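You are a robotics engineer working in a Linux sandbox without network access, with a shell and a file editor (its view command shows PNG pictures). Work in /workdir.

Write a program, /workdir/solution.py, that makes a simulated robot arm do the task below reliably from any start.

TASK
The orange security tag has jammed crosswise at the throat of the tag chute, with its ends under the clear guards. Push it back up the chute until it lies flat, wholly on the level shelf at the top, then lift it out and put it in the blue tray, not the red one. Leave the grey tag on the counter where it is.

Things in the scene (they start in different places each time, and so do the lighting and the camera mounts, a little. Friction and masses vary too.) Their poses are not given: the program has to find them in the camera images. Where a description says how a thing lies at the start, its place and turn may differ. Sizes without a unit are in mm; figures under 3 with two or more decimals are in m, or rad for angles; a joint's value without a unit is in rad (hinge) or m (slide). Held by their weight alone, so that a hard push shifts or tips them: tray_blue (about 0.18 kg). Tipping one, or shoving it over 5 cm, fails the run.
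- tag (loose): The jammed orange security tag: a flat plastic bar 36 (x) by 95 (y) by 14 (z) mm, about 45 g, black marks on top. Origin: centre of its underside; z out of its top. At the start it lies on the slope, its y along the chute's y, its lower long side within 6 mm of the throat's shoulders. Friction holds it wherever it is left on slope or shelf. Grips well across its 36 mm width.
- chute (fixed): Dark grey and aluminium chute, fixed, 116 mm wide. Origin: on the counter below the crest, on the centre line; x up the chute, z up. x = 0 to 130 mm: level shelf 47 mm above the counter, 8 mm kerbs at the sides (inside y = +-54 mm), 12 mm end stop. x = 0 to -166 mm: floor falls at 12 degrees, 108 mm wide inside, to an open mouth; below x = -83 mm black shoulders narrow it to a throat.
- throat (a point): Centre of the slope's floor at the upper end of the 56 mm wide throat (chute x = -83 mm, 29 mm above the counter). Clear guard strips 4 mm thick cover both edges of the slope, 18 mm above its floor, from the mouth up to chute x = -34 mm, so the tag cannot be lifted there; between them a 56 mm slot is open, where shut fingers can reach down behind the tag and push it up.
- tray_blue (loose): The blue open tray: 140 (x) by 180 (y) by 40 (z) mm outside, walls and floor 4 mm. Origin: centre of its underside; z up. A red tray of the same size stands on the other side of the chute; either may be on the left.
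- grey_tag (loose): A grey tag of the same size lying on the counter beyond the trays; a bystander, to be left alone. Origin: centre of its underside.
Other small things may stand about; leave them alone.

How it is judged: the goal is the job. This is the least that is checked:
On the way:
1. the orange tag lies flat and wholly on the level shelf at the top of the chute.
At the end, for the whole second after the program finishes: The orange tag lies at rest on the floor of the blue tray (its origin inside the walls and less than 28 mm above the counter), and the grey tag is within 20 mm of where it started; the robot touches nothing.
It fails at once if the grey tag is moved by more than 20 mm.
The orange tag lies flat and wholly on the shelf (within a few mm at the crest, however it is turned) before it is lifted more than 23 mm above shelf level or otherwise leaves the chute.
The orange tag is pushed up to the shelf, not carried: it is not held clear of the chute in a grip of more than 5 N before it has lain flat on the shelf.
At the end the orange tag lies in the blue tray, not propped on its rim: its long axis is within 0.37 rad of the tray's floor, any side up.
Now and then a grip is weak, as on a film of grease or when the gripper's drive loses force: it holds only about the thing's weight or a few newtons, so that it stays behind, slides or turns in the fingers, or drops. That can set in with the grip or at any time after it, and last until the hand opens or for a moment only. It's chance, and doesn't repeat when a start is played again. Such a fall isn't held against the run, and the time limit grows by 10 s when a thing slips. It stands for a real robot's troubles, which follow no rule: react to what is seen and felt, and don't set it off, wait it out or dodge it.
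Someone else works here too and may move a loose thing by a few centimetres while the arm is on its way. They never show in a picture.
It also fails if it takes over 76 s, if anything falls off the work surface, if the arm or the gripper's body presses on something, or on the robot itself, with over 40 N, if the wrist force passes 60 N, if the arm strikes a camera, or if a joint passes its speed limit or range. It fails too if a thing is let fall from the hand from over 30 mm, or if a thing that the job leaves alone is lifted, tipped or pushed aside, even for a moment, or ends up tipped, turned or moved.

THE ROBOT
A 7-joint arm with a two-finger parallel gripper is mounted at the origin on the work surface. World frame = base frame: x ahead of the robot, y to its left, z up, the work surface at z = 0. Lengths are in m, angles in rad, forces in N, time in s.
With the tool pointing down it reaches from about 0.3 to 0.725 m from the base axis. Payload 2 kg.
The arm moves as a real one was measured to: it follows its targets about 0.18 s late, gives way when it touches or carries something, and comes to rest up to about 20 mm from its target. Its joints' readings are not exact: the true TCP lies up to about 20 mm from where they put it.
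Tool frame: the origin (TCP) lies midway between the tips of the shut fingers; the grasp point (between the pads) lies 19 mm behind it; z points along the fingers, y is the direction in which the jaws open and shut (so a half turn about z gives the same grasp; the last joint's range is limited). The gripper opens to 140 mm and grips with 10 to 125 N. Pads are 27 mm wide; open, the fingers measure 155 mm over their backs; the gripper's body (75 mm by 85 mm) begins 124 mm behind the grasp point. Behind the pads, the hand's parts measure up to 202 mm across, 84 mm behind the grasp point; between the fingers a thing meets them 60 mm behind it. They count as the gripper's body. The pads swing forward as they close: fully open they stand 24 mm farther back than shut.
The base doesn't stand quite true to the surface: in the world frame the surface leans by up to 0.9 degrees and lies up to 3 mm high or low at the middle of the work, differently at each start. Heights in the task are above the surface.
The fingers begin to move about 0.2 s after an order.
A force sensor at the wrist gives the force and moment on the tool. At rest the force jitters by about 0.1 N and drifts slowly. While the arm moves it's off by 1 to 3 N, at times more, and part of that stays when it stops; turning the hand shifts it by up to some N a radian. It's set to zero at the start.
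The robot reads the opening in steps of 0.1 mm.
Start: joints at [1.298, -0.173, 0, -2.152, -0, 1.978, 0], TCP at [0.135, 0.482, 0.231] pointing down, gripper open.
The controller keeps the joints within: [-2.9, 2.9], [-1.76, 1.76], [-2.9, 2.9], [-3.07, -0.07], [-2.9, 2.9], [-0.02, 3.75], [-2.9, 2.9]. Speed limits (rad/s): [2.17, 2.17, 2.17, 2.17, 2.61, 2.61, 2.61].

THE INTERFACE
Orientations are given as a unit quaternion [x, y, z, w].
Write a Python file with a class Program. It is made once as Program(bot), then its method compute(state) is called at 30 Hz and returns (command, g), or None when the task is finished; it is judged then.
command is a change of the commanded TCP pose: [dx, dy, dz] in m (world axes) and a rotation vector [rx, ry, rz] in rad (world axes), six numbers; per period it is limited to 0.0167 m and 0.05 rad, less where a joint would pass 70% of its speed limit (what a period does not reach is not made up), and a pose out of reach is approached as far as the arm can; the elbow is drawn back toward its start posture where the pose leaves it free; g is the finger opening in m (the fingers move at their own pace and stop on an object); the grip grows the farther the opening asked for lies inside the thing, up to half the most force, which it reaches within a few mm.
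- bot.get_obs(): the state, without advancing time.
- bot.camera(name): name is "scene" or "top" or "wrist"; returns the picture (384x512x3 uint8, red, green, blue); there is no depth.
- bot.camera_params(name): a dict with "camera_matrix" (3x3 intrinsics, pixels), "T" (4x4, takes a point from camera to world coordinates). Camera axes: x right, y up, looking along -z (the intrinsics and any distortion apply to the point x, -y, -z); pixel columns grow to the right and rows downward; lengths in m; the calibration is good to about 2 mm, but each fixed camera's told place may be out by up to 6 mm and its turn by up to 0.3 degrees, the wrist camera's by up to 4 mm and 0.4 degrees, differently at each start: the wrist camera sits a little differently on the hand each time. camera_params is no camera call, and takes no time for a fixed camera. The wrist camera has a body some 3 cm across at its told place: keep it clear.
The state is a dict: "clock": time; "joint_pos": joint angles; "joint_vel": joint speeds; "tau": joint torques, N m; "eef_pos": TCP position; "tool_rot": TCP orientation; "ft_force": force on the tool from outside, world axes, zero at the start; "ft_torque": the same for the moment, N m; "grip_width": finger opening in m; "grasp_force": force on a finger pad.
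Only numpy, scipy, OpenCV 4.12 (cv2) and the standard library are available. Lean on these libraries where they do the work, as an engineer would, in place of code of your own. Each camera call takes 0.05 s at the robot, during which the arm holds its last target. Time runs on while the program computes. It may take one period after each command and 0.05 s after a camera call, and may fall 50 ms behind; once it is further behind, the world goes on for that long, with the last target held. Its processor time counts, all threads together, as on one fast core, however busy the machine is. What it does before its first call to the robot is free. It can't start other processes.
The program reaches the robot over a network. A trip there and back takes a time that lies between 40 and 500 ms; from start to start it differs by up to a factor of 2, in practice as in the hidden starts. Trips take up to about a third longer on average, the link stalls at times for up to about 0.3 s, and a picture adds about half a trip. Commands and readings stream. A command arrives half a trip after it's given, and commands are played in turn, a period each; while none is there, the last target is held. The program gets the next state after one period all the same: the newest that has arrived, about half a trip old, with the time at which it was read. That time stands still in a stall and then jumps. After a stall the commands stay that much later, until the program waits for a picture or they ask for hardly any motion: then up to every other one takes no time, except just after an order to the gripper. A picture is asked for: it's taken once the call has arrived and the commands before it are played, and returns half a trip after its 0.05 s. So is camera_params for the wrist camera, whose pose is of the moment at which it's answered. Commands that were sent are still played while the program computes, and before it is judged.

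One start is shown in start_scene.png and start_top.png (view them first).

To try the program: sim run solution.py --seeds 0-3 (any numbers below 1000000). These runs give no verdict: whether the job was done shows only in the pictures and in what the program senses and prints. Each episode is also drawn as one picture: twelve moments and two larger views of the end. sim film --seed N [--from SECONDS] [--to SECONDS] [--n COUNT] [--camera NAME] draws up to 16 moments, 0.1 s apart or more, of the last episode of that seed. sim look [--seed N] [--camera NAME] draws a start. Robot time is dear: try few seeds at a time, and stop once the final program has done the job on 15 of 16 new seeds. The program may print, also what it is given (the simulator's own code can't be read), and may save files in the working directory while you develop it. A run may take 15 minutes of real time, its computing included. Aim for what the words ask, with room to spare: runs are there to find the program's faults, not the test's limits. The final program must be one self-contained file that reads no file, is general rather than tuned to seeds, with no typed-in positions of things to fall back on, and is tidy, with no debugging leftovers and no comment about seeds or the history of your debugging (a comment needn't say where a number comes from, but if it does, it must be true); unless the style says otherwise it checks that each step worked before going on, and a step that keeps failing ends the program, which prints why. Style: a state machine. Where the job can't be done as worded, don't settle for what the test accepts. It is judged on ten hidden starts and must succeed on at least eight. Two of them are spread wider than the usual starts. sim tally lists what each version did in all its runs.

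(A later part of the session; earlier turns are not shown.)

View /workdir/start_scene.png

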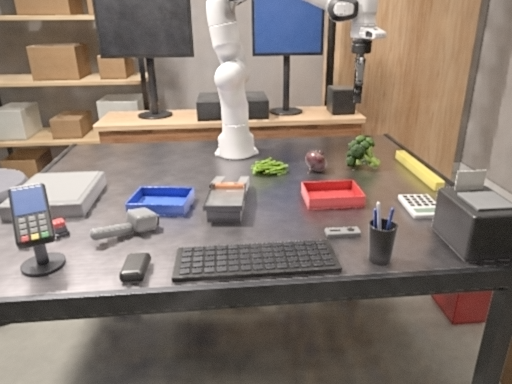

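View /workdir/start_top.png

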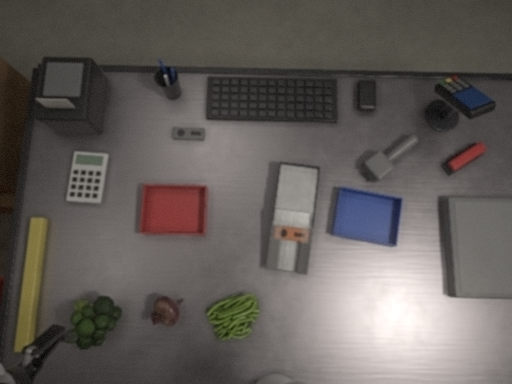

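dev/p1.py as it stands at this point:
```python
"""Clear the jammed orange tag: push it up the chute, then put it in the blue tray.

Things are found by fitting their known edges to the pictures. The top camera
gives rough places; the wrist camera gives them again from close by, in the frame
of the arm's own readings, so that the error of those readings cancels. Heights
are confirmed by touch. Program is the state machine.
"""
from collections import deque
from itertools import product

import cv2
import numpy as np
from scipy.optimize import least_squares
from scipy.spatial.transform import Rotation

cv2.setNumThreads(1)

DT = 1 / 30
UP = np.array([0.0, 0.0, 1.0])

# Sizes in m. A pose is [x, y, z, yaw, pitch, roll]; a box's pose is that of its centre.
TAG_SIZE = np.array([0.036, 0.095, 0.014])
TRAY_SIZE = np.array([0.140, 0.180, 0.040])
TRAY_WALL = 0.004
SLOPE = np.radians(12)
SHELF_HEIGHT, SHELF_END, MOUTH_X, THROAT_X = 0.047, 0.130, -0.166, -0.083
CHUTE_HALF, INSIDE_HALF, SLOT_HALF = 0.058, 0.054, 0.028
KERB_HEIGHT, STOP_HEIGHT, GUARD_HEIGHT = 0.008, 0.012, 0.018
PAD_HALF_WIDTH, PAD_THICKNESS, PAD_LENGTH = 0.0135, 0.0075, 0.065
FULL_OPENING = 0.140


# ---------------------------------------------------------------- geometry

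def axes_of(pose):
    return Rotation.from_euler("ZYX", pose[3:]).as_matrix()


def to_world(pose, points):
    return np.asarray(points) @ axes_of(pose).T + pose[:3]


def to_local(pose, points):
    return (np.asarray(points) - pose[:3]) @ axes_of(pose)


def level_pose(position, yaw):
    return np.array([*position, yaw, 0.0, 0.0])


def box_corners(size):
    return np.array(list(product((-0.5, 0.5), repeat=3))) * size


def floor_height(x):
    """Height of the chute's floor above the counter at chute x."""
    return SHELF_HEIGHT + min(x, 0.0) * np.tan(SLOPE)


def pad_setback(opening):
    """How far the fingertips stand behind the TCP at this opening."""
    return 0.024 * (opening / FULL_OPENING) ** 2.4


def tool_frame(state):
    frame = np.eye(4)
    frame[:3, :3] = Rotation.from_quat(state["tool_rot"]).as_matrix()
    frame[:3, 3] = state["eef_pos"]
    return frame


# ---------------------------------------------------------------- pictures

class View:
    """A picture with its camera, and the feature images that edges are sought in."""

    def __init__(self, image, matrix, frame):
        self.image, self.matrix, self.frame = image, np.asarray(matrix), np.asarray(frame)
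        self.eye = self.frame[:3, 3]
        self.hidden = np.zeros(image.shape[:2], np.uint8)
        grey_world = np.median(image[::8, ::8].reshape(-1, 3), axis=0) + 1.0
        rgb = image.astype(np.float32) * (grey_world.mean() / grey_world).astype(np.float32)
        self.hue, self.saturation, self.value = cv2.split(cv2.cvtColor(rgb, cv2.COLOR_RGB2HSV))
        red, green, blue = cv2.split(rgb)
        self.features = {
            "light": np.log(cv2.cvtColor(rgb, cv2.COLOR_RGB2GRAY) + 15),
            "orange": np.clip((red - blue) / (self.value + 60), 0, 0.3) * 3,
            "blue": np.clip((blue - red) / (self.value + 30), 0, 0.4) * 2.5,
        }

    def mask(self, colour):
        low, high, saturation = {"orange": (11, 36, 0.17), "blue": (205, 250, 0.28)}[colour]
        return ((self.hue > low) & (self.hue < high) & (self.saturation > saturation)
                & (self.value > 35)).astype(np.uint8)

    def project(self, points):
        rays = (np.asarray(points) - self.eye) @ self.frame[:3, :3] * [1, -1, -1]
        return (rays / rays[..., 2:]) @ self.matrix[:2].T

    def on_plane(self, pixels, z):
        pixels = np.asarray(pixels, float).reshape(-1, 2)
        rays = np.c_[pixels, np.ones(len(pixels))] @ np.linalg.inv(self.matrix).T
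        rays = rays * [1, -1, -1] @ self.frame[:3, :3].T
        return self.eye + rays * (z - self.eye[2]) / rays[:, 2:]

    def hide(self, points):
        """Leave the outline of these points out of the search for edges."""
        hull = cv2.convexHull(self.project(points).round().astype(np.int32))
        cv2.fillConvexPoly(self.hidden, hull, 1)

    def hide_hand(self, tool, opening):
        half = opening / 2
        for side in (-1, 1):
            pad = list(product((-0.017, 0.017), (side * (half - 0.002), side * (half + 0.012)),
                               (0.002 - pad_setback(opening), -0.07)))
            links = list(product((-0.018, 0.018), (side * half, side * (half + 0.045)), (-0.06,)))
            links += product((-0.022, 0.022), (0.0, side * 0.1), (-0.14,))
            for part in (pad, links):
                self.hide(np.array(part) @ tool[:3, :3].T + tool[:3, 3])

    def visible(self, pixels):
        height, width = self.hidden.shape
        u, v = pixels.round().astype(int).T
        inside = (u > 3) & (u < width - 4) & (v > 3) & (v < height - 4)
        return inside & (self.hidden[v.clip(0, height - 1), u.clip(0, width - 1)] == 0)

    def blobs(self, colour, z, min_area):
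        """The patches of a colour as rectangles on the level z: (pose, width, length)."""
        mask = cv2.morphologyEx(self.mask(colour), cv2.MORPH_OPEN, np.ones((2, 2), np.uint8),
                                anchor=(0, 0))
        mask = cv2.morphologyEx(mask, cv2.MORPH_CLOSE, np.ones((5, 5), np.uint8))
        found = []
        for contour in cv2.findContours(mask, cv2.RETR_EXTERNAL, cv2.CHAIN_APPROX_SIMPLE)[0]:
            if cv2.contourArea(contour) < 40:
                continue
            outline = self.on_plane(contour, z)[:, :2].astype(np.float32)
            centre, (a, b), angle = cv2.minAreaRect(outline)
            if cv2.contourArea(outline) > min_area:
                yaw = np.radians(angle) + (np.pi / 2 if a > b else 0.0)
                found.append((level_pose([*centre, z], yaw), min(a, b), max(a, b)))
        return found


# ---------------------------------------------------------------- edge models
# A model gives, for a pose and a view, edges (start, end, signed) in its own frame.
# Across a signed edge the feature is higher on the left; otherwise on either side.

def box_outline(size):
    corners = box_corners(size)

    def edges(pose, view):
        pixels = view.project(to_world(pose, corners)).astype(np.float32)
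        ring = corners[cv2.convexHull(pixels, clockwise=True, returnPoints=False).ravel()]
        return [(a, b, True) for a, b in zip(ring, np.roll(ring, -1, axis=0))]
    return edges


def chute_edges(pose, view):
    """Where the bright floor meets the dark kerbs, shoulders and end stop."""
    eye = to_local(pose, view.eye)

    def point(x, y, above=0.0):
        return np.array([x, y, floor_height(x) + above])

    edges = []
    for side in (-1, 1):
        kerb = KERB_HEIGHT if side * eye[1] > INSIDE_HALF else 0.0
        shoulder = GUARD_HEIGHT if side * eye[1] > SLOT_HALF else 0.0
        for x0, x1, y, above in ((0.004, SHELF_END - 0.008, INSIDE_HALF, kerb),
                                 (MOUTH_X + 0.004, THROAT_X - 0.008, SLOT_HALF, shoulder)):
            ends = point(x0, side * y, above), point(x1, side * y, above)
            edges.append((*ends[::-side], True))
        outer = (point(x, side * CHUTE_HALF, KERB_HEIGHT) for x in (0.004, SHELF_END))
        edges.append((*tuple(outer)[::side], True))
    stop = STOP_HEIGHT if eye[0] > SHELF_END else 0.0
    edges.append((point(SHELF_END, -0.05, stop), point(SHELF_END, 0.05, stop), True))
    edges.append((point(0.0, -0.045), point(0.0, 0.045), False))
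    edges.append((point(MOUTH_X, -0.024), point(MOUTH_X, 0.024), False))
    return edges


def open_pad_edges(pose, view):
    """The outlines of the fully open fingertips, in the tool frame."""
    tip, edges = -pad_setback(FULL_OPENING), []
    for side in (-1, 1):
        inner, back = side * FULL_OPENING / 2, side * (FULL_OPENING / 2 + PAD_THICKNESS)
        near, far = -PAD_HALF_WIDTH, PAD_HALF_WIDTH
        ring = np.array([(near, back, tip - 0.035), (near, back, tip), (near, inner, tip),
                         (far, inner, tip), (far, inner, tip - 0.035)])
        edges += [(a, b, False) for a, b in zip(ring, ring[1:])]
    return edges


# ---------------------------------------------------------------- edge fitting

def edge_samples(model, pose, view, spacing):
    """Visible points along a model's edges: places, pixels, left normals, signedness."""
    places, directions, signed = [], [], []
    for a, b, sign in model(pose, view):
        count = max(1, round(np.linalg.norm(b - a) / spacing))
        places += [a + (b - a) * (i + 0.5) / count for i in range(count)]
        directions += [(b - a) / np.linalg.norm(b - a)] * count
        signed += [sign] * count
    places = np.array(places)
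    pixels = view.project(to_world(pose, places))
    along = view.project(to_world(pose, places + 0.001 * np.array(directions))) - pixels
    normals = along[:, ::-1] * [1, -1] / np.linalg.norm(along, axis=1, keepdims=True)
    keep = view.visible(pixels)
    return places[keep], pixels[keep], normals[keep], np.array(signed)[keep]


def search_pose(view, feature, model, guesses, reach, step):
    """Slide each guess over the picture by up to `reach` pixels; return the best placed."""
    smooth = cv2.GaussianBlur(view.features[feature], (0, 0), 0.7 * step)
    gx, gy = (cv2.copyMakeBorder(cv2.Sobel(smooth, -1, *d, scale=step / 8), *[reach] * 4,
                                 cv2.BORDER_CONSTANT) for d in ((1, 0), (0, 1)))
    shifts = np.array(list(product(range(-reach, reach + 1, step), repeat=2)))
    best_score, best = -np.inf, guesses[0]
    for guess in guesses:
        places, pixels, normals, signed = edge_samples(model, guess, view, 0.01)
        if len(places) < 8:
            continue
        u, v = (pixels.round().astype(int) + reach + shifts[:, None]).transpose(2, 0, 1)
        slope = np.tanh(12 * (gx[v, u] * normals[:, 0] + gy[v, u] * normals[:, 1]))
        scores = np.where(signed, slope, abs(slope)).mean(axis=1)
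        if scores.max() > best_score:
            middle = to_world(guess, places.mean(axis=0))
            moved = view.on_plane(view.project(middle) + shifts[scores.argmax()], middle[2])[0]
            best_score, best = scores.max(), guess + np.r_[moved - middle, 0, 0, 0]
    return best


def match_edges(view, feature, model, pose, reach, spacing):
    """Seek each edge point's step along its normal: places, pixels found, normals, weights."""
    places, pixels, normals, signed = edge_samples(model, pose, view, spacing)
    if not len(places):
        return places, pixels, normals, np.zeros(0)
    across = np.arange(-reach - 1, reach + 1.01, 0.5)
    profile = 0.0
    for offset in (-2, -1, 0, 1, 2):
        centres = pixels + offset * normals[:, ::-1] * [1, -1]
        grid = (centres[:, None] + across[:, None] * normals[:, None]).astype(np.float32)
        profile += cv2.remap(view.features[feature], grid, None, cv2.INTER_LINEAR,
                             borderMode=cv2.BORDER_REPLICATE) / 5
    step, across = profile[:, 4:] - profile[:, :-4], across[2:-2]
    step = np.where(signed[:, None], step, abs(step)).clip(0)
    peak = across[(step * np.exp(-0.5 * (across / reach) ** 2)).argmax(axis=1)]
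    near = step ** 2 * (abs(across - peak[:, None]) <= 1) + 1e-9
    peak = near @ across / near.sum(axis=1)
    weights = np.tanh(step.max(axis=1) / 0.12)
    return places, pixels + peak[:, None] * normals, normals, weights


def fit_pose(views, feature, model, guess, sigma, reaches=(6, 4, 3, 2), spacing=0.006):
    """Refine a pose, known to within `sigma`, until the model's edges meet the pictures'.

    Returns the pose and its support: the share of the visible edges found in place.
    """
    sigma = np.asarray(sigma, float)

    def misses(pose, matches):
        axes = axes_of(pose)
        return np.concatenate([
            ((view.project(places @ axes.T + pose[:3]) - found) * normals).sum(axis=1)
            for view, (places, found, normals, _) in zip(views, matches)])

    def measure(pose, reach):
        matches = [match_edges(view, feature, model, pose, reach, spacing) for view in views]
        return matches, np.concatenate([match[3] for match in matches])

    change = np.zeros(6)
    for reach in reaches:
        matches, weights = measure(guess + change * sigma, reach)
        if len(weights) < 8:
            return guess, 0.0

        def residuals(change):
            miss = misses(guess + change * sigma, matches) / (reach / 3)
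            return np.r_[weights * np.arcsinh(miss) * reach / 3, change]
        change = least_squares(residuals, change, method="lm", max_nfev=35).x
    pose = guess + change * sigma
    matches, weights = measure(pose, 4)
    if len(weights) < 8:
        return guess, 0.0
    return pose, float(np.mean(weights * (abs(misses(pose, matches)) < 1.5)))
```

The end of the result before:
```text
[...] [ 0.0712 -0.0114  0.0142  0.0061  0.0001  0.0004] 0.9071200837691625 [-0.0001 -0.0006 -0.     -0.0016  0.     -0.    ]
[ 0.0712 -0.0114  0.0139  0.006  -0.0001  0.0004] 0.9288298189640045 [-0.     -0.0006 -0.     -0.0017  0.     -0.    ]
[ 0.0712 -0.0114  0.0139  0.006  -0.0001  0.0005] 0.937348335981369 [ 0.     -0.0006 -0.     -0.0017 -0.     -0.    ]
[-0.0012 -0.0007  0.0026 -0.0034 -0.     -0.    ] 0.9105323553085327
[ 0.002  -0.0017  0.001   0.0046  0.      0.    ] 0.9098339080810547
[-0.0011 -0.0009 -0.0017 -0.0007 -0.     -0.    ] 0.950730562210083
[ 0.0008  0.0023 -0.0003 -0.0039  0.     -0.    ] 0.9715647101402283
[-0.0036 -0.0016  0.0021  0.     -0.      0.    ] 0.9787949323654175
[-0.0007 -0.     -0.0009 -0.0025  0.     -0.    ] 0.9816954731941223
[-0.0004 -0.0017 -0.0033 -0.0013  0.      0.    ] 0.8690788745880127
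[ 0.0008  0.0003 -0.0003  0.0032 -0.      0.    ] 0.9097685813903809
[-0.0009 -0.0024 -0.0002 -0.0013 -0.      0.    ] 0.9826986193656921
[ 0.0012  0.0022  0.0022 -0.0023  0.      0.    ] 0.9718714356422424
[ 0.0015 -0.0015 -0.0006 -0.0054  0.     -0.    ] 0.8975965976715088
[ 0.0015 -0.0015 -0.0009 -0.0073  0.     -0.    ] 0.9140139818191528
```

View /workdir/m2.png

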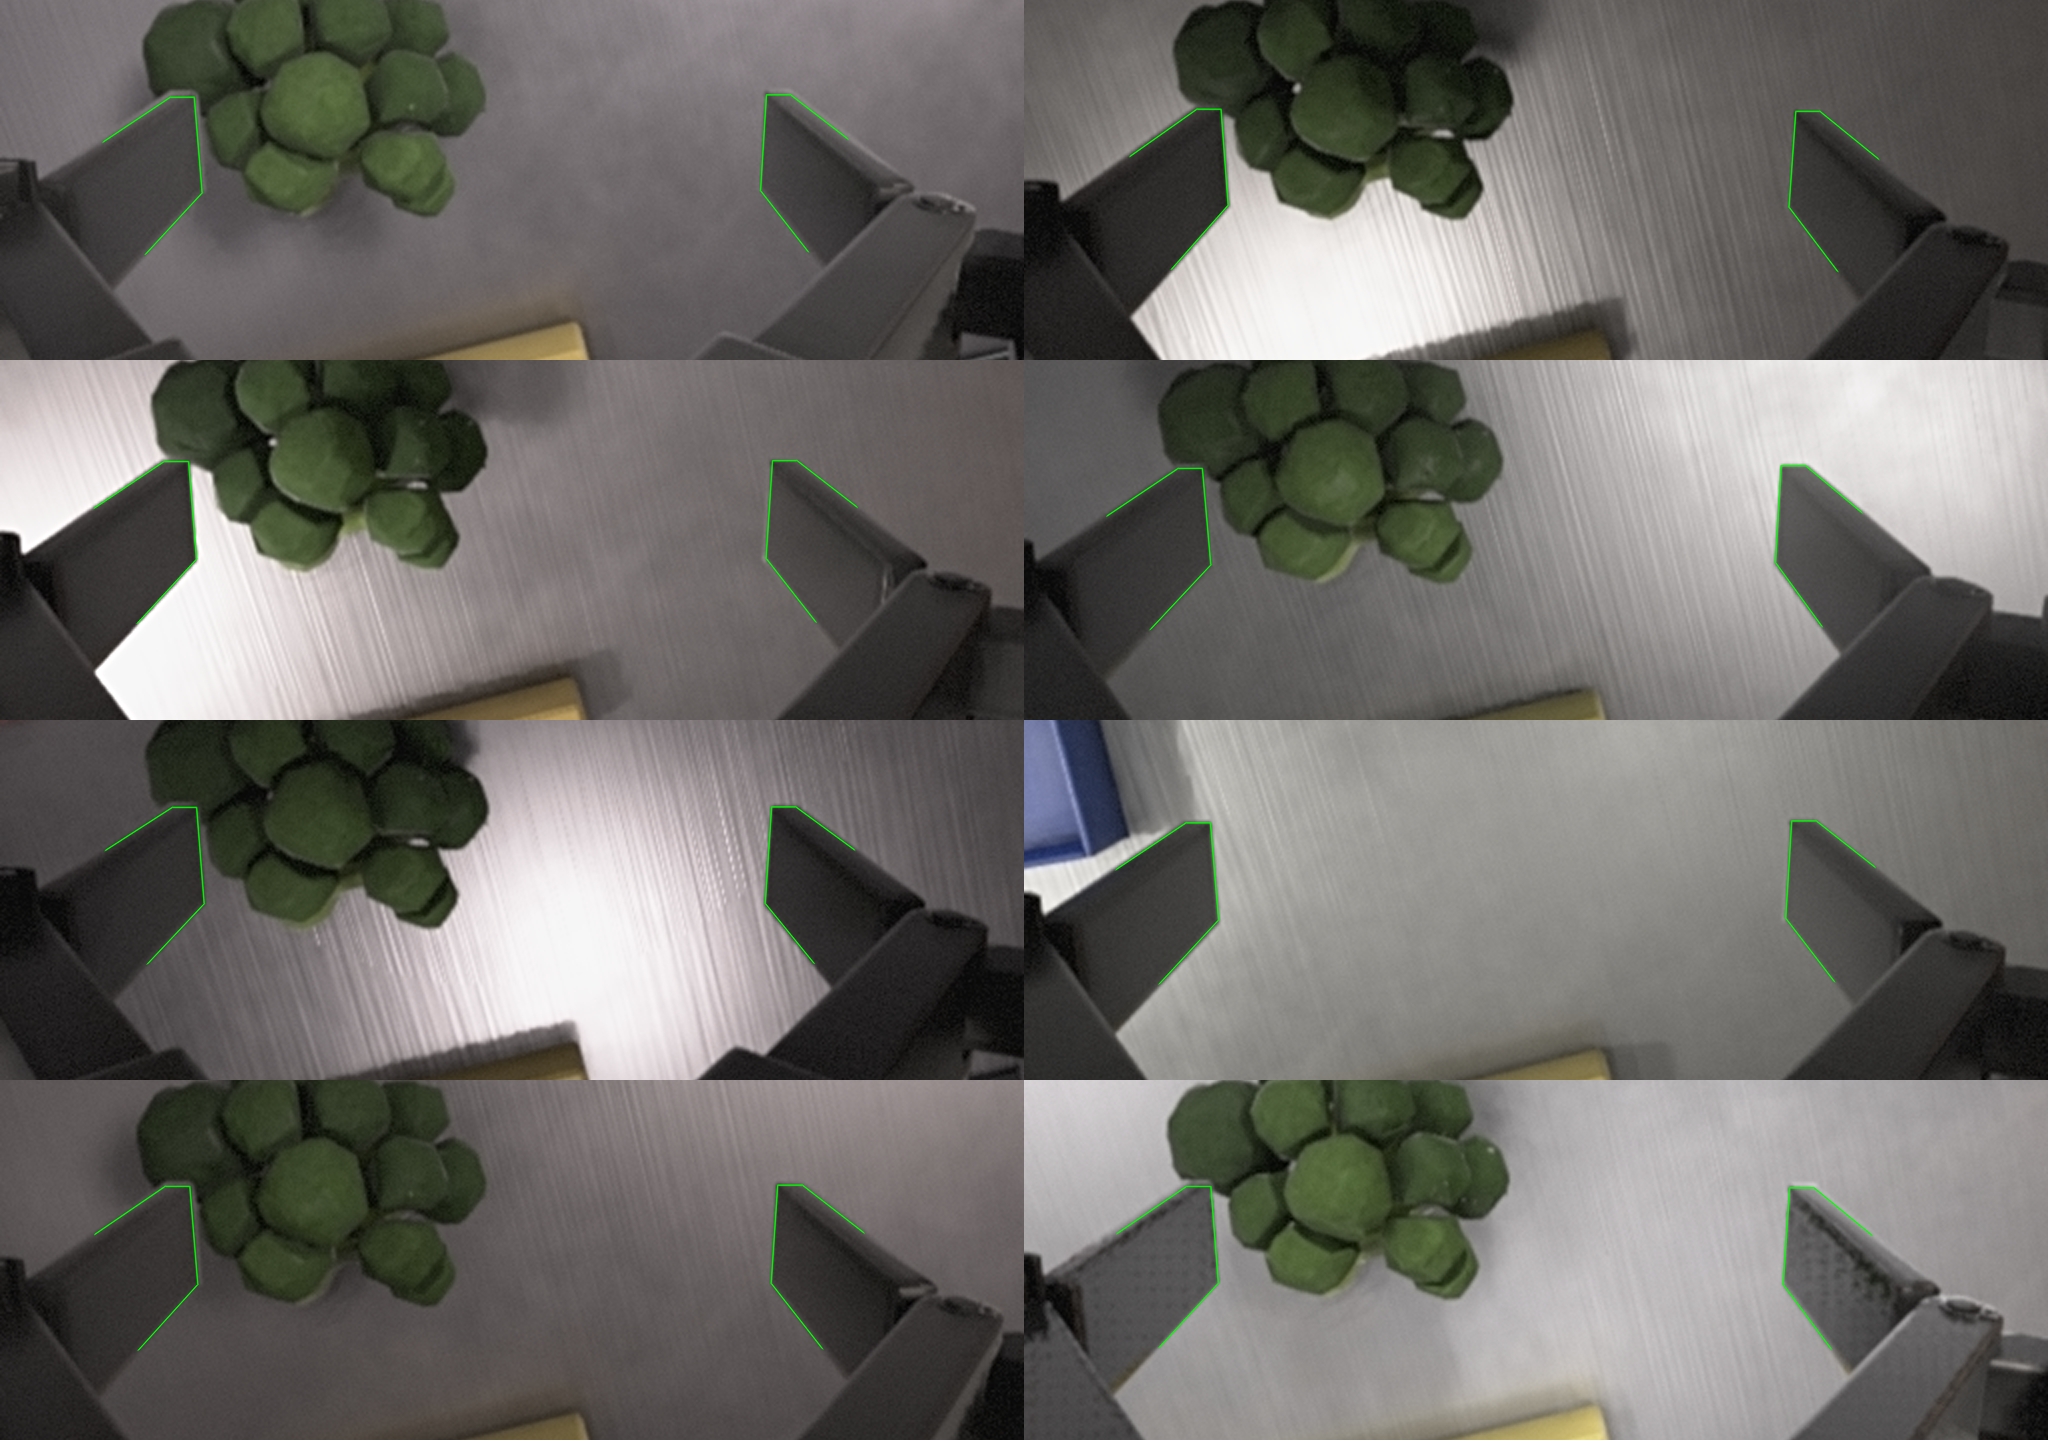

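```bash
cd /workdir; python3 - <<'E'
s=open('dev/p1.py').read()
a=s.index('def open_pad_edges'); b=s.index('# ---------------------------------------------------------------- edge fitting')
s=s[:a]+'''def open_pad_edges(pose, view):
    """The outlines of the fully open fingertips as pictures show them, in the tool frame."""
    tip, inner, back, half = -pad_setback(FULL_OPENING), 0.0712, 0.0773, 0.0127
    outline = np.array([(-half, back, tip - 0.035), (-half, back, tip), (-half, inner, tip),
                        (half, inner, tip), (half, inner, tip - 0.035)])
    edges = []
    for side in (-1, 1):
        ring = (outline * [1, side, 1])[::side]
        edges += [(a, b, True) for a, b in zip(ring, ring[1:])]
    return edges


TAG_OUTLINE, TRAY_OUTLINE = box_outline(TAG_SIZE), box_outline(TRAY_SIZE)


'''+s[b:]
s=s.replace("product((-0.022, 0.022), (0.0, side * 0.1), (-0.14,))","product((-0.018, 0.018), (side * min(half, 0.025), side * 0.1), (-0.14,))")
s=s.replace("(-0.018, 0.018), (side * half, side * (half + 0.045))","(-0.016, 0.016), (side * half, side * (half + 0.045))")
s=s.replace("PAD_HALF_WIDTH, PAD_THICKNESS, PAD_LENGTH = 0.0135, 0.0075, 0.065\nFULL_OPENING = 0.140\n","""PAD_HALF_WIDTH, PAD_THICKNESS = 0.0135, 0.0075
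FULL_OPENING = 0.140

LOOK_HEIGHT = 0.140       # TCP above the counter for a wrist picture
CARRY_HEIGHT = 0.100      # TCP above the counter with the tag in hand
PUSH_CLEARANCE = 0.005    # fingertips above the chute's floor while pushing
PUSH_END_X = 0.022        # chute x of the TCP at the end of the push
SQUEEZE = 0.008           # how far inside the tag the opening is asked for
TOUCH_FORCE, BLOCK_FORCE = 4.0, 18.0
MIN_SUPPORT = 0.5         # share of its edges that a thing must show to count as found
MAX_VISITS = 5            # entries into one state before the program gives up
""")
s=s.replace("from collections import deque\n","from collections import Counter, deque, namedtuple\n")
s=s.replace('''def tool_frame(state):''','''def nearest_turn(yaw, reference):
    """Of the yaws half a turn apart, the one nearest to the reference."""
    return reference + (yaw - reference + np.pi / 2) % np.pi - np.pi / 2


def pointing_down(yaw):
    """The tool's rotation with its z down and its x at this yaw."""
    return Rotation.from_euler("ZX", [yaw, np.pi])


def tool_frame(state):''')
s+='''

# ---------------------------------------------------------------- finding things

def correct_mount(image, matrix, mount):
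    """Correct the wrist camera's told place on the hand by where it sees the open fingers."""
    view = View(image, matrix, mount)
    guesses = [level_pose([0, 0, z], 0) for z in np.linspace(-0.004, 0.004, 5)]
    pose = search_pose(view, "light", open_pad_edges, guesses, 13, 1)
    pose, support = fit_pose([view], "light", open_pad_edges, pose,
                             [0.004, 0.004, 0.004, 0.005, 1e-4, 1e-4], (3, 2), 0.004)
    if support < MIN_SUPPORT:
        return mount
    seen = np.eye(4)
    seen[:3, :3], seen[:3, 3] = axes_of(pose), pose[:3]
    return np.linalg.inv(seen) @ mount


def tag_blobs(view, z):
    """Poses of the orange patches that could be the tag, whole or partly washed out."""
    return [pose for pose, width, length in view.blobs("orange", z, 4e-4)
            if width < 0.066 and 0.03 < length < 0.135]


def nearest_tag_blob(view, near, within):
    blobs = [pose for pose in tag_blobs(view, near[2])
             if np.linalg.norm(pose[:2] - near[:2]) < within]
    return min(blobs, key=lambda pose: np.linalg.norm(pose[:2] - near[:2]), default=None)


def find_chute_from_top(view):
    """Try a chute, either way round, under each orange patch; None if none fits."""
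    fits = []
    for blob, flip in product(tag_blobs(view, SHELF_HEIGHT), (0, np.pi)):
        to_crest = [TAG_SIZE[0] / 2 * -1 - THROAT_X, 0, 0]
        yaws = blob[3] + flip + np.radians(np.arange(-15, 16, 3))
        guesses = [level_pose(to_world(level_pose([*blob[:2], 0], yaw), to_crest), yaw)
                   for yaw in yaws]
        guess = search_pose(view, "light", chute_edges, guesses, 6, 1)
        fits.append(fit_pose([view], "light", chute_edges, guess,
                             [0.01, 0.01, 0.002, 0.1, 0.005, 0.005], (2, 2), 0.012))
    pose, support = max(fits, key=lambda fit: fit[1], default=(None, 0))
    return pose if support > MIN_SUPPORT else None


def find_chute_from_wrist(view, rough):
    guesses = [level_pose(rough[:3] + dz * UP, rough[3] + turn)
               for dz, turn in product((-0.016, 0, 0.016), (-0.03, 0, 0.03))]
    guess = search_pose(view, "light", chute_edges, guesses, 54, 3)
    pose, support = fit_pose([view], "light", chute_edges, guess,
                             [0.01, 0.01, 0.01, 0.05, 0.01, 0.01])
    return pose if support > MIN_SUPPORT else None


def find_tray_from_top(view):
    for blob, width, length in view.blobs("blue", 0.75 * TRAY_SIZE[2], 0.012):
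        if np.allclose([width, length], TRAY_SIZE[:2], atol=0.03):
            guess = level_pose([*blob[:2], TRAY_SIZE[2] / 2], blob[3])
            pose, support = fit_pose([view], "blue", TRAY_OUTLINE, guess,
                                     [0.01, 0.01, 0.002, 0.1, 0.005, 0.005], (3, 2), 0.012)
            if support > MIN_SUPPORT:
                return pose
    return None


def find_tray_from_wrist(view, rough):
    guesses = [level_pose(rough[:3] + dz * UP, rough[3] + turn)
               for dz, turn in product((-0.012, 0, 0.012), np.linspace(-0.4, 0.4, 11))]
    guess = search_pose(view, "blue", TRAY_OUTLINE, guesses, 96, 6)
    pose, support = fit_pose([view], "blue", TRAY_OUTLINE, guess,
                             [0.02, 0.02, 0.01, 0.1, 0.01, 0.01], (12, 6, 4, 3))
    return pose if support > MIN_SUPPORT else None


def fit_resting_tag(view, guess):
    """Fit the tag's place and yaw where its height and tilt are known; None if it isn't so."""
    guesses = [guess + [0, 0, 0, turn, 0, 0] for turn in np.linspace(-0.2, 0.2, 5)]
    guess = search_pose(view, "orange", TAG_OUTLINE, guesses, 24, 2)
    pose, support = fit_pose([view], "orange", TAG_OUTLINE, guess,
                             [0.01, 0.01, 3e-4, 0.1, 0.002, 0.002], (6, 4, 4))
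    return pose if support > MIN_SUPPORT else None


def find_tag_in_chute(view, chute):
    blob = nearest_tag_blob(view, to_world(chute, [0, 0, SHELF_HEIGHT]), 0.14)
    if blob is None:
        return None
    x = to_local(chute, blob[:3])[0]
    z = to_world(chute, [x, 0, floor_height(x) + TAG_SIZE[2] / 2])[2]
    guess = level_pose(view.on_plane(view.project(blob[:3]), z)[0],
                       nearest_turn(blob[3], chute[3]))
    guess[4] = -SLOPE if x < 0 else 0.0
    return fit_resting_tag(view, guess)


def find_fallen_tag(views, near):
    """Triangulate the tag from two pictures and fit it flat, on edge or leaning."""
    blobs = [nearest_tag_blob(view, near, 0.08) for view in views]
    if any(blob is None for blob in blobs):
        return None
    rays = [blob[:3] - view.eye for blob, view in zip(blobs, views)]
    lengths = np.linalg.lstsq(np.c_[rays[0], -rays[1]], views[1].eye - views[0].eye)[0]
    centre = np.mean([v.eye + r * k for v, r, k in zip(views, rays, lengths)], axis=0)
    yaw = (blobs[0][3] + nearest_turn(blobs[1][3], blobs[0][3])) / 2
    fits = []
    for on_edge, lean in product((0, 1.0, -1.0), (0, -0.4, 0.4)):
        turn = Rotation.from_euler("ZXY", [yaw, lean, on_edge * 1.2]).as_euler("ZYX")
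        fits.append(fit_pose(views, "orange", TAG_OUTLINE, np.r_[centre, turn],
                             [0.01, 0.01, 0.01, 0.2, 0.2, 0.2], (9, 5, 3)))
    pose, support = max(fits, key=lambda fit: fit[1])
    return pose if support > MIN_SUPPORT else None


# ---------------------------------------------------------------- judging and planning

def tag_corners_in(frame, tag):
    return to_local(frame, to_world(tag, box_corners(TAG_SIZE)))


def lies_on_shelf(tag, chute):
    x, y, _ = tag_corners_in(chute, tag).T
    return x.min() > 0.008 and x.max() < SHELF_END + 0.004 and abs(y).max() < CHUTE_HALF


def lies_under_guards(tag, chute):
    x, y, z = to_local(chute, tag[:3])
    return MOUTH_X < x < -0.016 and abs(y) < SLOT_HALF and z < floor_height(x) + GUARD_HEIGHT


def lies_in_tray(tag, tray):
    corners = tag_corners_in(tray, tag)
    inside = (abs(corners[:, :2]) < TRAY_SIZE[:2] / 2 - TRAY_WALL / 2).all()
    return inside and abs(axes_of(tag)[2, 1]) < 0.2 and corners[:, 2].mean() < 0.008


def obstructed(points, chute, tray):
    """Which of these points lie in the tray's walls or the chute's sides and body."""
    x, y, z = to_local(tray, points).T
    outside = np.maximum(abs(x) - TRAY_SIZE[0] / 2, abs(y) - TRAY_SIZE[1] / 2)
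    in_tray = (outside < 0) & (outside > -1.5 * TRAY_WALL) & (z < TRAY_SIZE[2] / 2)
    x, y, z = to_local(chute, points).T
    raised = (abs(y) > INSIDE_HALF) | (x > SHELF_END) | ((abs(y) > SLOT_HALF) & (x < -0.034))
    top = SHELF_HEIGHT + np.minimum(x, 0) * np.tan(SLOPE) + np.where(raised, STOP_HEIGHT, -0.008)
    in_chute = (abs(y) < CHUTE_HALF) & (x > MOUTH_X) & (x < SHELF_END + 0.006) & (z < top)
    return in_tray | in_chute


Grip = namedtuple("Grip", "point yaw width opening lengthwise")


def plan_grip(tag, chute, tray, hand_yaw):
    """Grip across the tag, near its middle if the fingers have room; else end to end."""
    axes = axes_of(tag)
    along = axes[:, 1]
    long_yaw = np.arctan2(along[1], along[0])
    on_edge = abs(axes[2, 0]) > abs(axes[2, 2])
    width = TAG_SIZE[2] if on_edge else TAG_SIZE[0]
    grips = [Grip(tag[:3] + shift * along, nearest_turn(long_yaw, hand_yaw),
                  width, width + slack, False)
             for shift in (0, 0.01, -0.01, 0.02, -0.02, 0.03, -0.03) for slack in (0.03, 0.016)]
    grips.append(Grip(tag[:3], nearest_turn(long_yaw + np.pi / 2, hand_yaw),
                      TAG_SIZE[1], TAG_SIZE[1] + 0.018, True))

    def clashes(grip):
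        across = np.linspace(grip.width / 2 + 0.003, grip.opening / 2 + PAD_THICKNESS + 0.003, 8)
        footprint = list(product(np.linspace(-1, 1, 9) * (PAD_HALF_WIDTH + 0.003),
                                 np.r_[across, -across], [-0.003]))
        return obstructed(to_world(level_pose(grip.point, grip.yaw), footprint), chute, tray).mean()
    return min(grips, key=clashes)


# ---------------------------------------------------------------- moving

class StepFailed(Exception):
    """A step did not work: why, and the state that is to try again."""

    def __init__(self, reason, retry):
        super().__init__(reason)
        self.retry = retry


class Arm:
    """Moves the downward-pointing tool. Its motions are generators, one period a step.

    The arm stops short of its targets, so a slowly integrated correction is added to them.
    """

    LAG = 9       # periods from a command to the reading that shows it
    GAIN = 1.8    # 1/s

    def __init__(self, state):
        self.state, self.fresh = state, True
        self.goal = np.array(state["eef_pos"], float)
        self.sent = self.goal.copy(), Rotation.from_quat(state["tool_rot"])
        heading = self.sent[1].apply([1, 0, 0])
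        self.yaw = np.arctan2(heading[1], heading[0])
        self.opening = FULL_OPENING
        self.correction = np.zeros(6)
        self.hold_height = False
        self.past = deque([(self.goal.copy(), self.yaw)] * self.LAG, maxlen=self.LAG)
        self.forces = deque([np.zeros(3)], maxlen=6)
        self.positions = deque([self.goal.copy()], maxlen=6)
        self.free_force = np.zeros(3)

    def read(self, state):
        self.fresh = state["clock"] > self.state["clock"]
        self.state = state
        if self.fresh:
            self.forces.append(np.array(state["ft_force"]))
            self.positions.append(np.array(state["eef_pos"]))

    @property
    def position(self):
        return self.positions[-1]

    @property
    def force(self):
        return np.mean(list(self.forces)[-2:], axis=0) - self.free_force

    def tare(self):
        self.free_force = np.mean(self.forces, axis=0)

    def error(self, goal, yaw):
        turn = pointing_down(yaw) * Rotation.from_quat(self.state["tool_rot"]).inv()
        return np.r_[goal - self.position, turn.as_rotvec()]

    def command(self):
        then, yaw_then = self.past[0]
        self.past.append((self.goal.copy(), self.yaw))
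        slow = np.linalg.norm(self.goal - then) < 0.015 and abs(self.yaw - yaw_then) < 0.03
        if self.fresh and slow:
            limit = np.repeat([0.008, 0.03], 3)
            error = self.error(then, yaw_then).clip(-limit, limit)
            if self.hold_height:
                error[2] = 0.0
            self.correction = (self.correction + self.GAIN * DT * error).clip(-3 * limit, 3 * limit)
        position = self.goal + self.correction[:3]
        rotation = Rotation.from_rotvec(self.correction[3:]) * pointing_down(self.yaw)
        step = np.r_[position - self.sent[0], (rotation * self.sent[1].inv()).as_rotvec()]
        self.sent = position, rotation
        return step, self.opening

    def wait(self, seconds):
        until = self.state["clock"] + seconds
        while self.state["clock"] < until:
            yield

    def move(self, goal, yaw=None, speed=0.16, stop=None):
        """Move smoothly in a line; return False if `stop` or a blocking force cut it short."""
        start, start_yaw = self.goal.copy(), self.yaw
        shift, turn = goal - start, 0.0 if yaw is None else yaw - start_yaw
        distance = np.linalg.norm(shift)
        duration = max(distance / speed, 3.2 * np.sqrt(distance), abs(turn) / 0.7, 0.2)
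        pressed = np.linalg.norm(self.force)
        for phase in np.linspace(0, np.pi, int(duration / DT) + 1)[1:]:
            if np.linalg.norm(self.force) > pressed + BLOCK_FORCE:
                self.goal = self.position.copy()
                return False
            if stop and stop():
                return False
            share = (1 - np.cos(phase)) / 2
            self.goal, self.yaw = start + share * shift, start_yaw + share * turn
            yield
        return True

    def settle(self, tolerance=0.002, timeout=2.0):
        """Wait until the tool is at rest near its goal, then zero the force."""
        until = self.state["clock"] + timeout
        yield from self.wait(self.LAG * DT)
        while self.state["clock"] < until:
            at_rest = np.linalg.norm(self.positions[-1] - self.positions[0]) < 0.0012
            if at_rest and np.linalg.norm(self.goal - self.position) < tolerance:
                break
            yield
        self.tare()

    def rise_to(self, z, stop=None):
        return (yield from self.move(np.r_[self.goal[:2], max(z, self.goal[2])], stop=stop))

    def feel_down(self, slow_from, lowest, force=TOUCH_FORCE):
        """Go down until something is touched and return that height; None at `lowest`."""
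        self.hold_height = True
        speed, touched = 0.0, None
        while self.position[2] > lowest and self.goal[2] > lowest - 0.02:
            if self.force[2] > force or np.linalg.norm(self.force) > 2.5 * force:
                touched = self.position[2]
                break
            if self.fresh:
                wanted = 0.028 if self.goal[2] > slow_from else 0.012
                speed = min(wanted, speed + 0.1 * DT)
                self.goal[2] -= speed * DT
            yield
        self.goal[2] = self.position[2]
        self.hold_height = False
        self.past.extend([(self.goal.copy(), self.yaw)] * self.LAG)
        return touched

    def set_fingers(self, opening):
        """Order an opening and wait until the fingers have stopped."""
        self.opening = opening
        yield from self.wait(0.45)
        for _ in range(12):
            width = self.state["grip_width"]
            yield from self.wait(0.1)
            if abs(self.state["grip_width"] - width) < 0.0005:
                break


# ---------------------------------------------------------------- the state machine

class Program:
    """Each state is a generator that returns the next state, or None when the job is done.

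    survey -> inspect -> push -> inspect -> grasp -> carry -> place -> verify
    A lost or badly placed tag leads to search, and from there to grasp again.
    """

    def __init__(self, bot):
        self.bot = bot
        self.arm = Arm(bot.get_obs())
        self.home = self.arm.goal.copy(), self.arm.yaw
        self.matrix = self.mount = None
        self.chute = self.tray = self.tag = self.grip = None
        self.last_seen = None      # where to look for a lost tag
        self.held_width = None
        self.cleared = False       # the tag has been seen flat on the shelf
        self.machine = self.run()

    def compute(self, state):
        self.arm.read(state)
        try:
            next(self.machine)
        except StopIteration:
            return None
        return self.arm.command()

    def report(self, message):
        print(f"{self.arm.state['clock']:5.1f} s  {message}")

    def run(self):
        state, visits, reason = self.survey, Counter(), "no progress"
        while state:
            visits[state] += 1
            if visits[state] > MAX_VISITS:
                self.report(f"giving up at {state.__name__}: {reason}")
                yield from self.arm.wait(0.5)
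                return
            self.report(state.__name__)
            try:
                state = yield from state()
            except StepFailed as failure:
                reason = str(failure)
                self.report(f"{state.__name__} failed: {reason}")
                state = failure.retry
        self.report("done: the tag lies in the blue tray")

    # ---- helpers

    def top_view(self):
        camera = self.bot.camera_params("top")
        return View(self.bot.camera("top"), camera["camera_matrix"], camera["T"])

    def wrist_view(self):
        image = self.bot.camera("wrist")
        state = self.bot.get_obs()
        view = View(image, self.matrix, tool_frame(state) @ self.mount)
        view.hide_hand(tool_frame(state), state["grip_width"])
        return view

    def go(self, goal, yaw, retry, **options):
        if not (yield from self.arm.move(goal, yaw, **options)):
            raise StepFailed("the way is blocked", retry)

    def look_down_on(self, point, yaw, retry, height=LOOK_HEIGHT, speed=0.16):
        """Bring the wrist camera above a point and return its view."""
        goal = np.r_[point[:2], self.chute[2] + height]
        goal[:2] -= pointing_down(yaw).apply(self.mount[:3, 3])[:2]
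        yield from self.arm.rise_to(self.chute[2] + 0.085)
        yield from self.go(goal, yaw, retry, speed=speed)
        yield from self.arm.settle(0.015)
        return self.wrist_view()

    def hand_yaw(self, yaw):
        """This yaw or its half turn, whichever suits the last joint and is nearer."""
        return nearest_turn(yaw, np.clip(self.arm.yaw, 0.4, 0.9))

    def tag_lost(self):
        lost = self.arm.state["grip_width"] < self.held_width - 0.004
        if not lost:
            self.last_seen = self.arm.position.copy()
        return lost

    def carry_to(self, goal, yaw):
        arrived = yield from self.arm.move(goal, yaw, stop=self.tag_lost)
        if self.tag_lost():
            raise StepFailed("the tag slipped out of the fingers", self.search)
        if not arrived:
            raise StepFailed("the way is blocked", self.carry)

    def see_tray_past_tag(self):
        """With the tag in hand, check that it shows there and find the tray again."""
        view = self.wrist_view()
        held = box_corners(TAG_SIZE[[1, 0, 2]] if not self.grip.lengthwise else TAG_SIZE)
        tool = tool_frame(self.arm.state)
        in_world = (held - [0, 0, 0.005]) @ tool[:3, :3].T + tool[:3, 3]
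        outline = cv2.convexHull(view.project(in_world).round().astype(np.int32))
        region = cv2.fillConvexPoly(np.zeros_like(view.hidden), outline, 1) > view.hidden
        orange = view.mask("orange")
        if self.tag_lost() or orange[region].mean() < 0.25:
            raise StepFailed("the tag is no longer in the hand", self.search)
        view.hidden |= cv2.dilate(orange, np.ones((9, 9), np.uint8))
        tray = find_tray_from_wrist(view, self.tray)
        if tray is None:
            raise StepFailed("the blue tray is not below the hand", self.find_tray)
        self.tray = tray

    # ---- states

    def survey(self):
        """Find the chute and the tray from above, and calibrate the wrist camera."""
        yield
        view = self.top_view()
        self.chute, self.tray = find_chute_from_top(view), find_tray_from_top(view)
        if self.chute is None or self.tray is None:
            missing = "chute with the tag" if self.chute is None else "blue tray"
            raise StepFailed(f"the top camera shows no {missing}", self.survey)
        camera = self.bot.camera_params("wrist")
        told = np.linalg.inv(tool_frame(self.bot.get_obs())) @ camera["T"]
        self.matrix = camera["camera_matrix"]
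        self.mount = correct_mount(self.bot.camera("wrist"), self.matrix, told)
        self.arm.opening = 0.0
        return self.inspect

    def inspect(self):
        """Look at the chute from close by: is the tag flat and wholly on the shelf?"""
        yaw = self.hand_yaw(self.chute[3] + np.pi / 2)
        view = yield from self.look_down_on(to_world(self.chute, [-0.01, 0, 0]), yaw,
                                            self.inspect, speed=0.2)
        chute = find_chute_from_wrist(view, self.chute)
        if chute is None:
            raise StepFailed("the wrist camera shows no chute", self.inspect)
        self.tray[2] += chute[2] - self.chute[2]
        self.chute = chute
        self.tag = find_tag_in_chute(view, chute)
        if self.tag is None:
            self.last_seen = chute[:3]
            raise StepFailed("no tag lies flat in the chute",
                             self.search if self.cleared else self.inspect)
        if not lies_on_shelf(self.tag, chute):
            return self.push
        self.cleared = True
        return self.grasp

    def push(self):
        """Reach down behind the tag with shut fingers and slide it up on to the shelf."""
        arm, chute = self.arm, self.chute
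        centre, rear = to_local(chute, self.tag[:3]), tag_corners_in(chute, self.tag)[:, 0].min()
        x, y = rear - PAD_THICKNESS - 0.016, np.clip(centre[1], -0.004, 0.004)
        end = PUSH_END_X + np.clip(centre[0] - rear - TAG_SIZE[0] / 2, 0, 0.025)

        def on_floor(x, above):
            return to_world(chute, [x, y, floor_height(x + PAD_THICKNESS) + above])

        arm.opening = 0.0
        yield from self.go(on_floor(x, 0.042), self.hand_yaw(chute[3] + np.pi / 2), self.inspect)
        yield from arm.settle()
        floor = on_floor(x, 0)[2]
        touched = yield from arm.feel_down(floor + 0.008, floor - 0.015)
        if touched is None or touched > floor + 0.010:
            raise StepFailed("the fingers did not come down on the chute's floor", self.inspect)
        above = touched - floor + PUSH_CLEARANCE
        yield from arm.move(on_floor(x, above))
        yield from arm.wait(0.3)

        speed = 0.0
        while x < end and np.linalg.norm(arm.force) < BLOCK_FORCE:
            if arm.fresh:
                speed = min(0.03, speed + 0.06 * DT)
                x += speed * DT
                if arm.force[2] > TOUCH_FORCE:
                    above += 0.006 * DT
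                arm.goal = on_floor(x, above)
            yield
        if x >= end:
            yield from arm.wait(0.5)
        reached = to_local(chute, arm.position)[0]
        yield from arm.move(on_floor(reached - 0.012, above + 0.005))
        if x < end:
            raise StepFailed("the push met too much force", self.inspect)
        return self.inspect

    def grasp(self):
        """Come down around the tag, close on it and check the grip."""
        arm = self.arm
        retry = self.search
        self.last_seen = self.tag[:3]
        for _ in range(3):
            grip = plan_grip(self.tag, self.chute, self.tray, np.clip(arm.yaw, 0.4, 0.9))
            arm.opening = grip.opening
            above = np.r_[grip.point[:2], max(grip.point[2] + 0.032, self.chute[2] + 0.075)]
            yield from self.go(above, grip.yaw, retry)
            yield from arm.settle()
            tag = fit_resting_tag(self.wrist_view(), self.tag)
            if tag is None:
                raise StepFailed("the tag is no longer where it was seen", retry)
            moved = np.linalg.norm(tag[:2] - self.tag[:2]) + 0.04 * abs(tag[3] - self.tag[3])
            self.tag = tag
            if moved < 0.004:
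                break
        setback = pad_setback(grip.opening)
        level = grip.point[2] - setback
        touched = yield from arm.feel_down(level + 0.002, level - 0.017)
        if touched is not None:
            if touched > level + 0.004:
                raise StepFailed("a finger came down on something", retry)
            rise = setback - pad_setback(grip.width) + 0.002
            yield from arm.move(np.r_[arm.goal[:2], touched + rise])
        yield from arm.set_fingers(grip.width - SQUEEZE)
        width, force = arm.state["grip_width"], arm.state["grasp_force"]
        if abs(width - grip.width) > 0.006 or force < 10:
            yield from arm.set_fingers(grip.opening)
            raise StepFailed(f"poor grip: {width * 1000:.0f} mm, {force:.0f} N", retry)
        self.grip, self.held_width = grip, width
        return self.carry

    def carry(self):
        """Lift the tag and bring it above the middle of the tray, as seen from there."""
        arm = self.arm
        height = self.chute[2] + CARRY_HEIGHT
        yield from self.carry_to(np.r_[arm.goal[:2], height], None)
        for _ in range(4):
            yaw = self.hand_yaw(self.tray[3] + (0 if self.grip.lengthwise else np.pi / 2))
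            yield from self.carry_to(np.r_[self.tray[:2], height], yaw)
            yield from arm.settle(0.008)
            self.see_tray_past_tag()
            if np.linalg.norm(self.tray[:2] - arm.position[:2]) < 0.025:
                return self.place
        raise StepFailed("the hand does not come to be above the tray", self.carry)

    def place(self):
        """Lower the tag until it rests on the tray's floor, and let go."""
        arm = self.arm
        rim = self.tray[2] + TRAY_SIZE[2] / 2
        yaw = self.hand_yaw(self.tray[3] + (0 if self.grip.lengthwise else np.pi / 2))
        yield from self.carry_to(np.r_[self.tray[:2], rim + 0.018], yaw)
        yield from arm.settle(0.005)
        self.see_tray_past_tag()
        if np.linalg.norm(self.tray[:2] - arm.position[:2]) > 0.015:
            raise StepFailed("the tray has moved", self.carry)
        floor = self.tray[2] - TRAY_SIZE[2] / 2 + TRAY_WALL
        touched = yield from arm.feel_down(floor + 0.008, floor - 0.025)
        if touched is not None and touched > floor + 0.014:
            self.see_tray_past_tag()
            if np.linalg.norm(self.tray[:2] - arm.position[:2]) > 0.02:
                raise StepFailed("the tag came down on the tray's rim", self.carry)
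            # The tag hangs askew: ease the grip so that the floor turns it level.
            yield from arm.set_fingers(arm.state["grip_width"] - 0.0005)
            touched = yield from arm.feel_down(np.inf, floor - 0.025, 2.5 * TOUCH_FORCE)
        if touched is None:
            raise StepFailed("the tray's floor was not felt", self.carry)
        self.last_seen = arm.position.copy()
        yield from arm.move(np.r_[arm.goal[:2], touched + 0.001])
        yield from arm.set_fingers(self.grip.width + 0.024)
        return self.verify

    def verify(self):
        """Withdraw, and check that the tag lies flat inside the tray."""
        view = yield from self.look_down_on(self.last_seen, self.arm.yaw, self.search)
        tray = find_tray_from_wrist(view, self.tray)
        self.tray = self.tray if tray is None else tray
        resting = self.tray[:3] + (TRAY_WALL + (TAG_SIZE[2] - TRAY_SIZE[2]) / 2) * UP
        blob = nearest_tag_blob(view, resting, 0.1)
        tag = None if blob is None else fit_resting_tag(view, blob)
        if tag is None or not lies_in_tray(tag, self.tray):
            raise StepFailed("the tag is not seen flat in the tray", self.search)
        return None

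    def search(self):
        """Find the tag wherever it has come to lie, from two wrist pictures."""
        arm = self.arm
        yield from arm.wait(0.3)
        yield from arm.rise_to(self.chute[2] + CARRY_HEIGHT)
        arm.opening = FULL_OPENING
        near = np.r_[self.last_seen[:2], self.chute[2] + 0.03]
        aside = pointing_down(arm.yaw).apply([0, 0.05, 0])
        aside *= np.sign(aside[0])
        first = yield from self.look_down_on(near - 2 * aside, arm.yaw, self.search, 0.16)
        blob = nearest_tag_blob(first, near, 0.25)
        if blob is None:
            raise StepFailed("the wrist camera shows no tag", self.search_from_top)
        near = self.last_seen = blob[:3]
        if not first.visible(first.project(to_world(blob, box_corners([0.11, 0.11, 0])))).all():
            first = yield from self.look_down_on(near - 2 * aside, arm.yaw, self.search, 0.16)
        second = yield from self.look_down_on(near, arm.yaw, self.search, 0.16)
        self.tag = find_fallen_tag([first, second], near)
        if self.tag is None:
            raise StepFailed("the tag's outline does not fit", self.search)
        if np.linalg.norm(self.tag[:2] - self.tray[:2]) < 0.16:
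            tray = find_tray_from_wrist(second, self.tray)
            self.tray = self.tray if tray is None else tray
        if lies_in_tray(self.tag, self.tray):
            return None
        if lies_under_guards(self.tag, self.chute):
            return self.inspect
        return self.grasp

    def search_from_top(self):
        """Get out of the top camera's way and look for the tag over the whole counter."""
        yield from self.go(*self.home, self.search_from_top, speed=0.2)
        yield from self.arm.wait(0.5)
        blob = nearest_tag_blob(self.top_view(), np.r_[self.last_seen[:2], 0.02], 0.5)
        if blob is None:
            raise StepFailed("the top camera shows no tag", self.search_from_top)
        self.last_seen = blob[:3]
        return self.search

    def find_tray(self):
        """Hold the tag above the shelf while the top camera finds the tray again."""
        height = self.chute[2] + CARRY_HEIGHT
        yield from self.carry_to(np.r_[self.arm.goal[:2], height], None)
        yield from self.carry_to(np.r_[self.chute[:2], height], None)
        yield from self.arm.wait(0.5)
        tray = find_tray_from_top(self.top_view())
        if tray is None:
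            raise StepFailed("the top camera shows no blue tray", self.carry)
        self.tray = tray + np.r_[self.chute[2] * UP, 0, 0, 0]
        return self.carry
'''
s=s.replace("TAG_SIZE[0] / 2 * -1 - THROAT_X","-THROAT_X - TAG_SIZE[0] / 2")
open('solution.py','w').write(s)
E
cat > dev/wrap.py <<'E'

# ======== dev wrapper
import pickle as _pk, time as _tm
np.set_printoptions(precision=4,suppress=True,linewidth=200)
_REC={'log':[],'pics':[],'fits':[],'msg':[]}
_fit=fit_pose
def fit_pose(views,feature,model,guess,sigma,*a):
    r=_fit(views,feature,model,guess,sigma,*a)
    nm={TAG_OUTLINE:'tag',TRAY_OUTLINE:'tray',chute_edges:'chute',open_pad_edges:'pads'}[model]
    for v in views:
        if not hasattr(v,'id'): v.id=len(_REC['pics']); _REC['pics'].append((v.image,v.matrix,v.frame,v.hidden))
        _REC['fits'].append((v.id,nm,r[0].copy(),r[1]))
    if r[1]>.35 or views[0].eye[2]<1: print('        ',nm,r[0],round(r[1],2))
    return r
_fd=Arm.feel_down
def _feel(self,a,b,*k):
    r=yield from _fd(self,a,b,*k); print('         touch',None if r is None else round(r,4),'slow_from',round(a,4),'xyerr',(self.goal-self.position)[:2],'F',self.force); return r
Arm.feel_down=_feel
_P=Program
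class Program(_P):
    def report(s,m): _REC['msg'].append((s.arm.state['clock'],m)); s.cur=m; super().report(m)
    def wrist_view(s):
        v=super().wrist_view(); v.id=len(_REC['pics']); _REC['pics'].append((v.image,v.matrix,v.frame,v.hidden)); return v
    def compute(s,st):
        r=super().compute(st)
        r=s.hook(st,r)
        _REC['log'].append((dict(st),s.arm.goal.copy(),s.arm.yaw,s.arm.correction.copy(),s.cur,s.arm.opening,None if s.chute is None else s.chute.copy()))
        if r is None or (st['clock']>74 and not hasattr(s,'sv')):
            s.sv=1; f=f'/workdir/dev/rec/{_tm.time_ns()//10**6}.pkl'; print(f); _pk.dump(_REC,open(f,'wb'))
        return r
    def hook(s,st,r): return r
E
mkdir -p dev/rec; cat solution.py dev/wrap.py > dev/run.py; sim run dev/run.py --seeds 0-1
```

```text
seed 0: ran (39.27 s, 0.47 s of it while the program computed)
  peaks (forces smoothed over 0.04 s; joint_speed as a share of its limit): {'wrist_N': 6.05, 'joint_speed': 0.31}
  printed:
      0.0 s  survey
             chute [ 0.6047  0.0166  0.0002  5.9994 -0.0003 -0.0004] 0.87
             tray [ 0.441  -0.2657  0.0186  2.9465  0.0012 -0.0001] 0.98
             pads [ 0.0029 -0.0016 -0.0004 -0.0058  0.     -0.    ] 0.9
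      0.0 s  inspect
             chute [ 0.6109  0.0057  0.0115  5.9781 -0.02    0.0033] 0.82
             tag [ 0.5491  0.0284  0.0505  5.9945 -0.2094  0.0001] 0.57
      4.7 s  push
             touch 0.0338 slow_from 0.0429 xyerr [0.0005 0.0005] F [-2.1771 -0.3412  4.4274]
     15.4 s  inspect
             chute [ 0.6104  0.0052  0.0113  5.9705 -0.0247 -0.0019] 0.77
             tag [ 0.6624 -0.0077  0.0666  5.9664 -0.0004  0.0001] 1.0
     17.4 s  grasp
             tag [ 0.6624 -0.0076  0.0663  5.9738 -0.0004 -0.0002] 0.91
             touch 0.0531 slow_from 0.0647 xyerr [0.0006 0.0003] F [-1.5007 -0.1202  4.1773]
     24.3 s  carry
             tray [ 0.4403 -0.2783  0.0266  2.9303 -0.0005  0.0035] 1.0
     28.1 s  place
             tray [ 0.4401 -0.2789  0.0257  2.9272  0.0042  0.0096] 0.98
             touch 0.0097 slow_from 0.0177 xyerr [-0.0004  0.    ] F [-1.2407  0.6947  4.2605]
     35.0 s  verify
             tray [ 0.4396 -0.2801  0.0274  2.9257  0.0047  0.0045] 1.0
             tag [ 0.4409 -0.2811  0.0184  2.889   0.     -0.    ] 1.0
     37.6 s  done: the tag lies in the blue tray
    /workdir/dev/rec/1799214628203.pkl
seed 1: ran (10.42 s, 0.49 s of it while the program computed)
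  peaks (forces smoothed over 0.04 s; joint_speed as a share of its limit): {'wrist_N': 0.98, 'joint_speed': 0.37}
  printed:
      0.0 s  survey
             chute [ 0.5731  0.1639 -0.0005  0.2483  0.0001 -0.0001] 0.77
             tray [ 0.5192  0.3849  0.0186 -0.0042 -0.0005 -0.0004] 0.96
             pads [ 0.0021  0.0023 -0.0002 -0.0039  0.     -0.    ] 0.97
      0.0 s  inspect
             chute [ 0.5919  0.1421  0.0102  0.2906 -0.0017  0.0039] 0.47
      4.2 s  inspect failed: the wrist camera shows no chute
      4.2 s  inspect
             chute [ 0.5912  0.1449  0.0104  0.2657 -0.003  -0.0023] 0.78
             tag [ 0.5291  0.1292  0.0507  0.2536 -0.2094 -0.    ] 0.33
      5.1 s  inspect failed: no tag lies flat in the chute
      5.1 s  inspect
             chute [ 0.5909  0.1455  0.0091  0.2628 -0.0033 -0.008 ] 0.72
             tag [ 0.5286  0.1305  0.0494  0.2555 -0.2094  0.    ] 0.36
      6.5 s  inspect failed: no tag lies flat in the chute
      6.5 s  inspect
             chute [ 0.5913  0.1448  0.0095  0.2621 -0.0044 -0.0042] 0.68
             tag [ 0.5289  0.1298  0.0497  0.2565 -0.2095 -0.    ] 0.38
      7.5 s  inspect failed: no tag lies flat in the chute
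      7.5 s  inspect
             chute [ 0.5912  0.1448  0.0097  0.2603 -0.0054 -0.0064] 0.68
             tag [ 0.5289  0.1299  0.0499  0.2543 -0.2095  0.    ] 0.36
      8.5 s  inspect failed: no tag lies flat in the chute
      8.5 s  giving up at inspect: no tag lies flat in the chute
    /workdir/dev/rec/1799214599739.pkl
seed 0 drawn, picture: /workdir/pics/film_13_0.png
seed 1 drawn, picture: /workdir/pics/film_13_1.png
2 run
```

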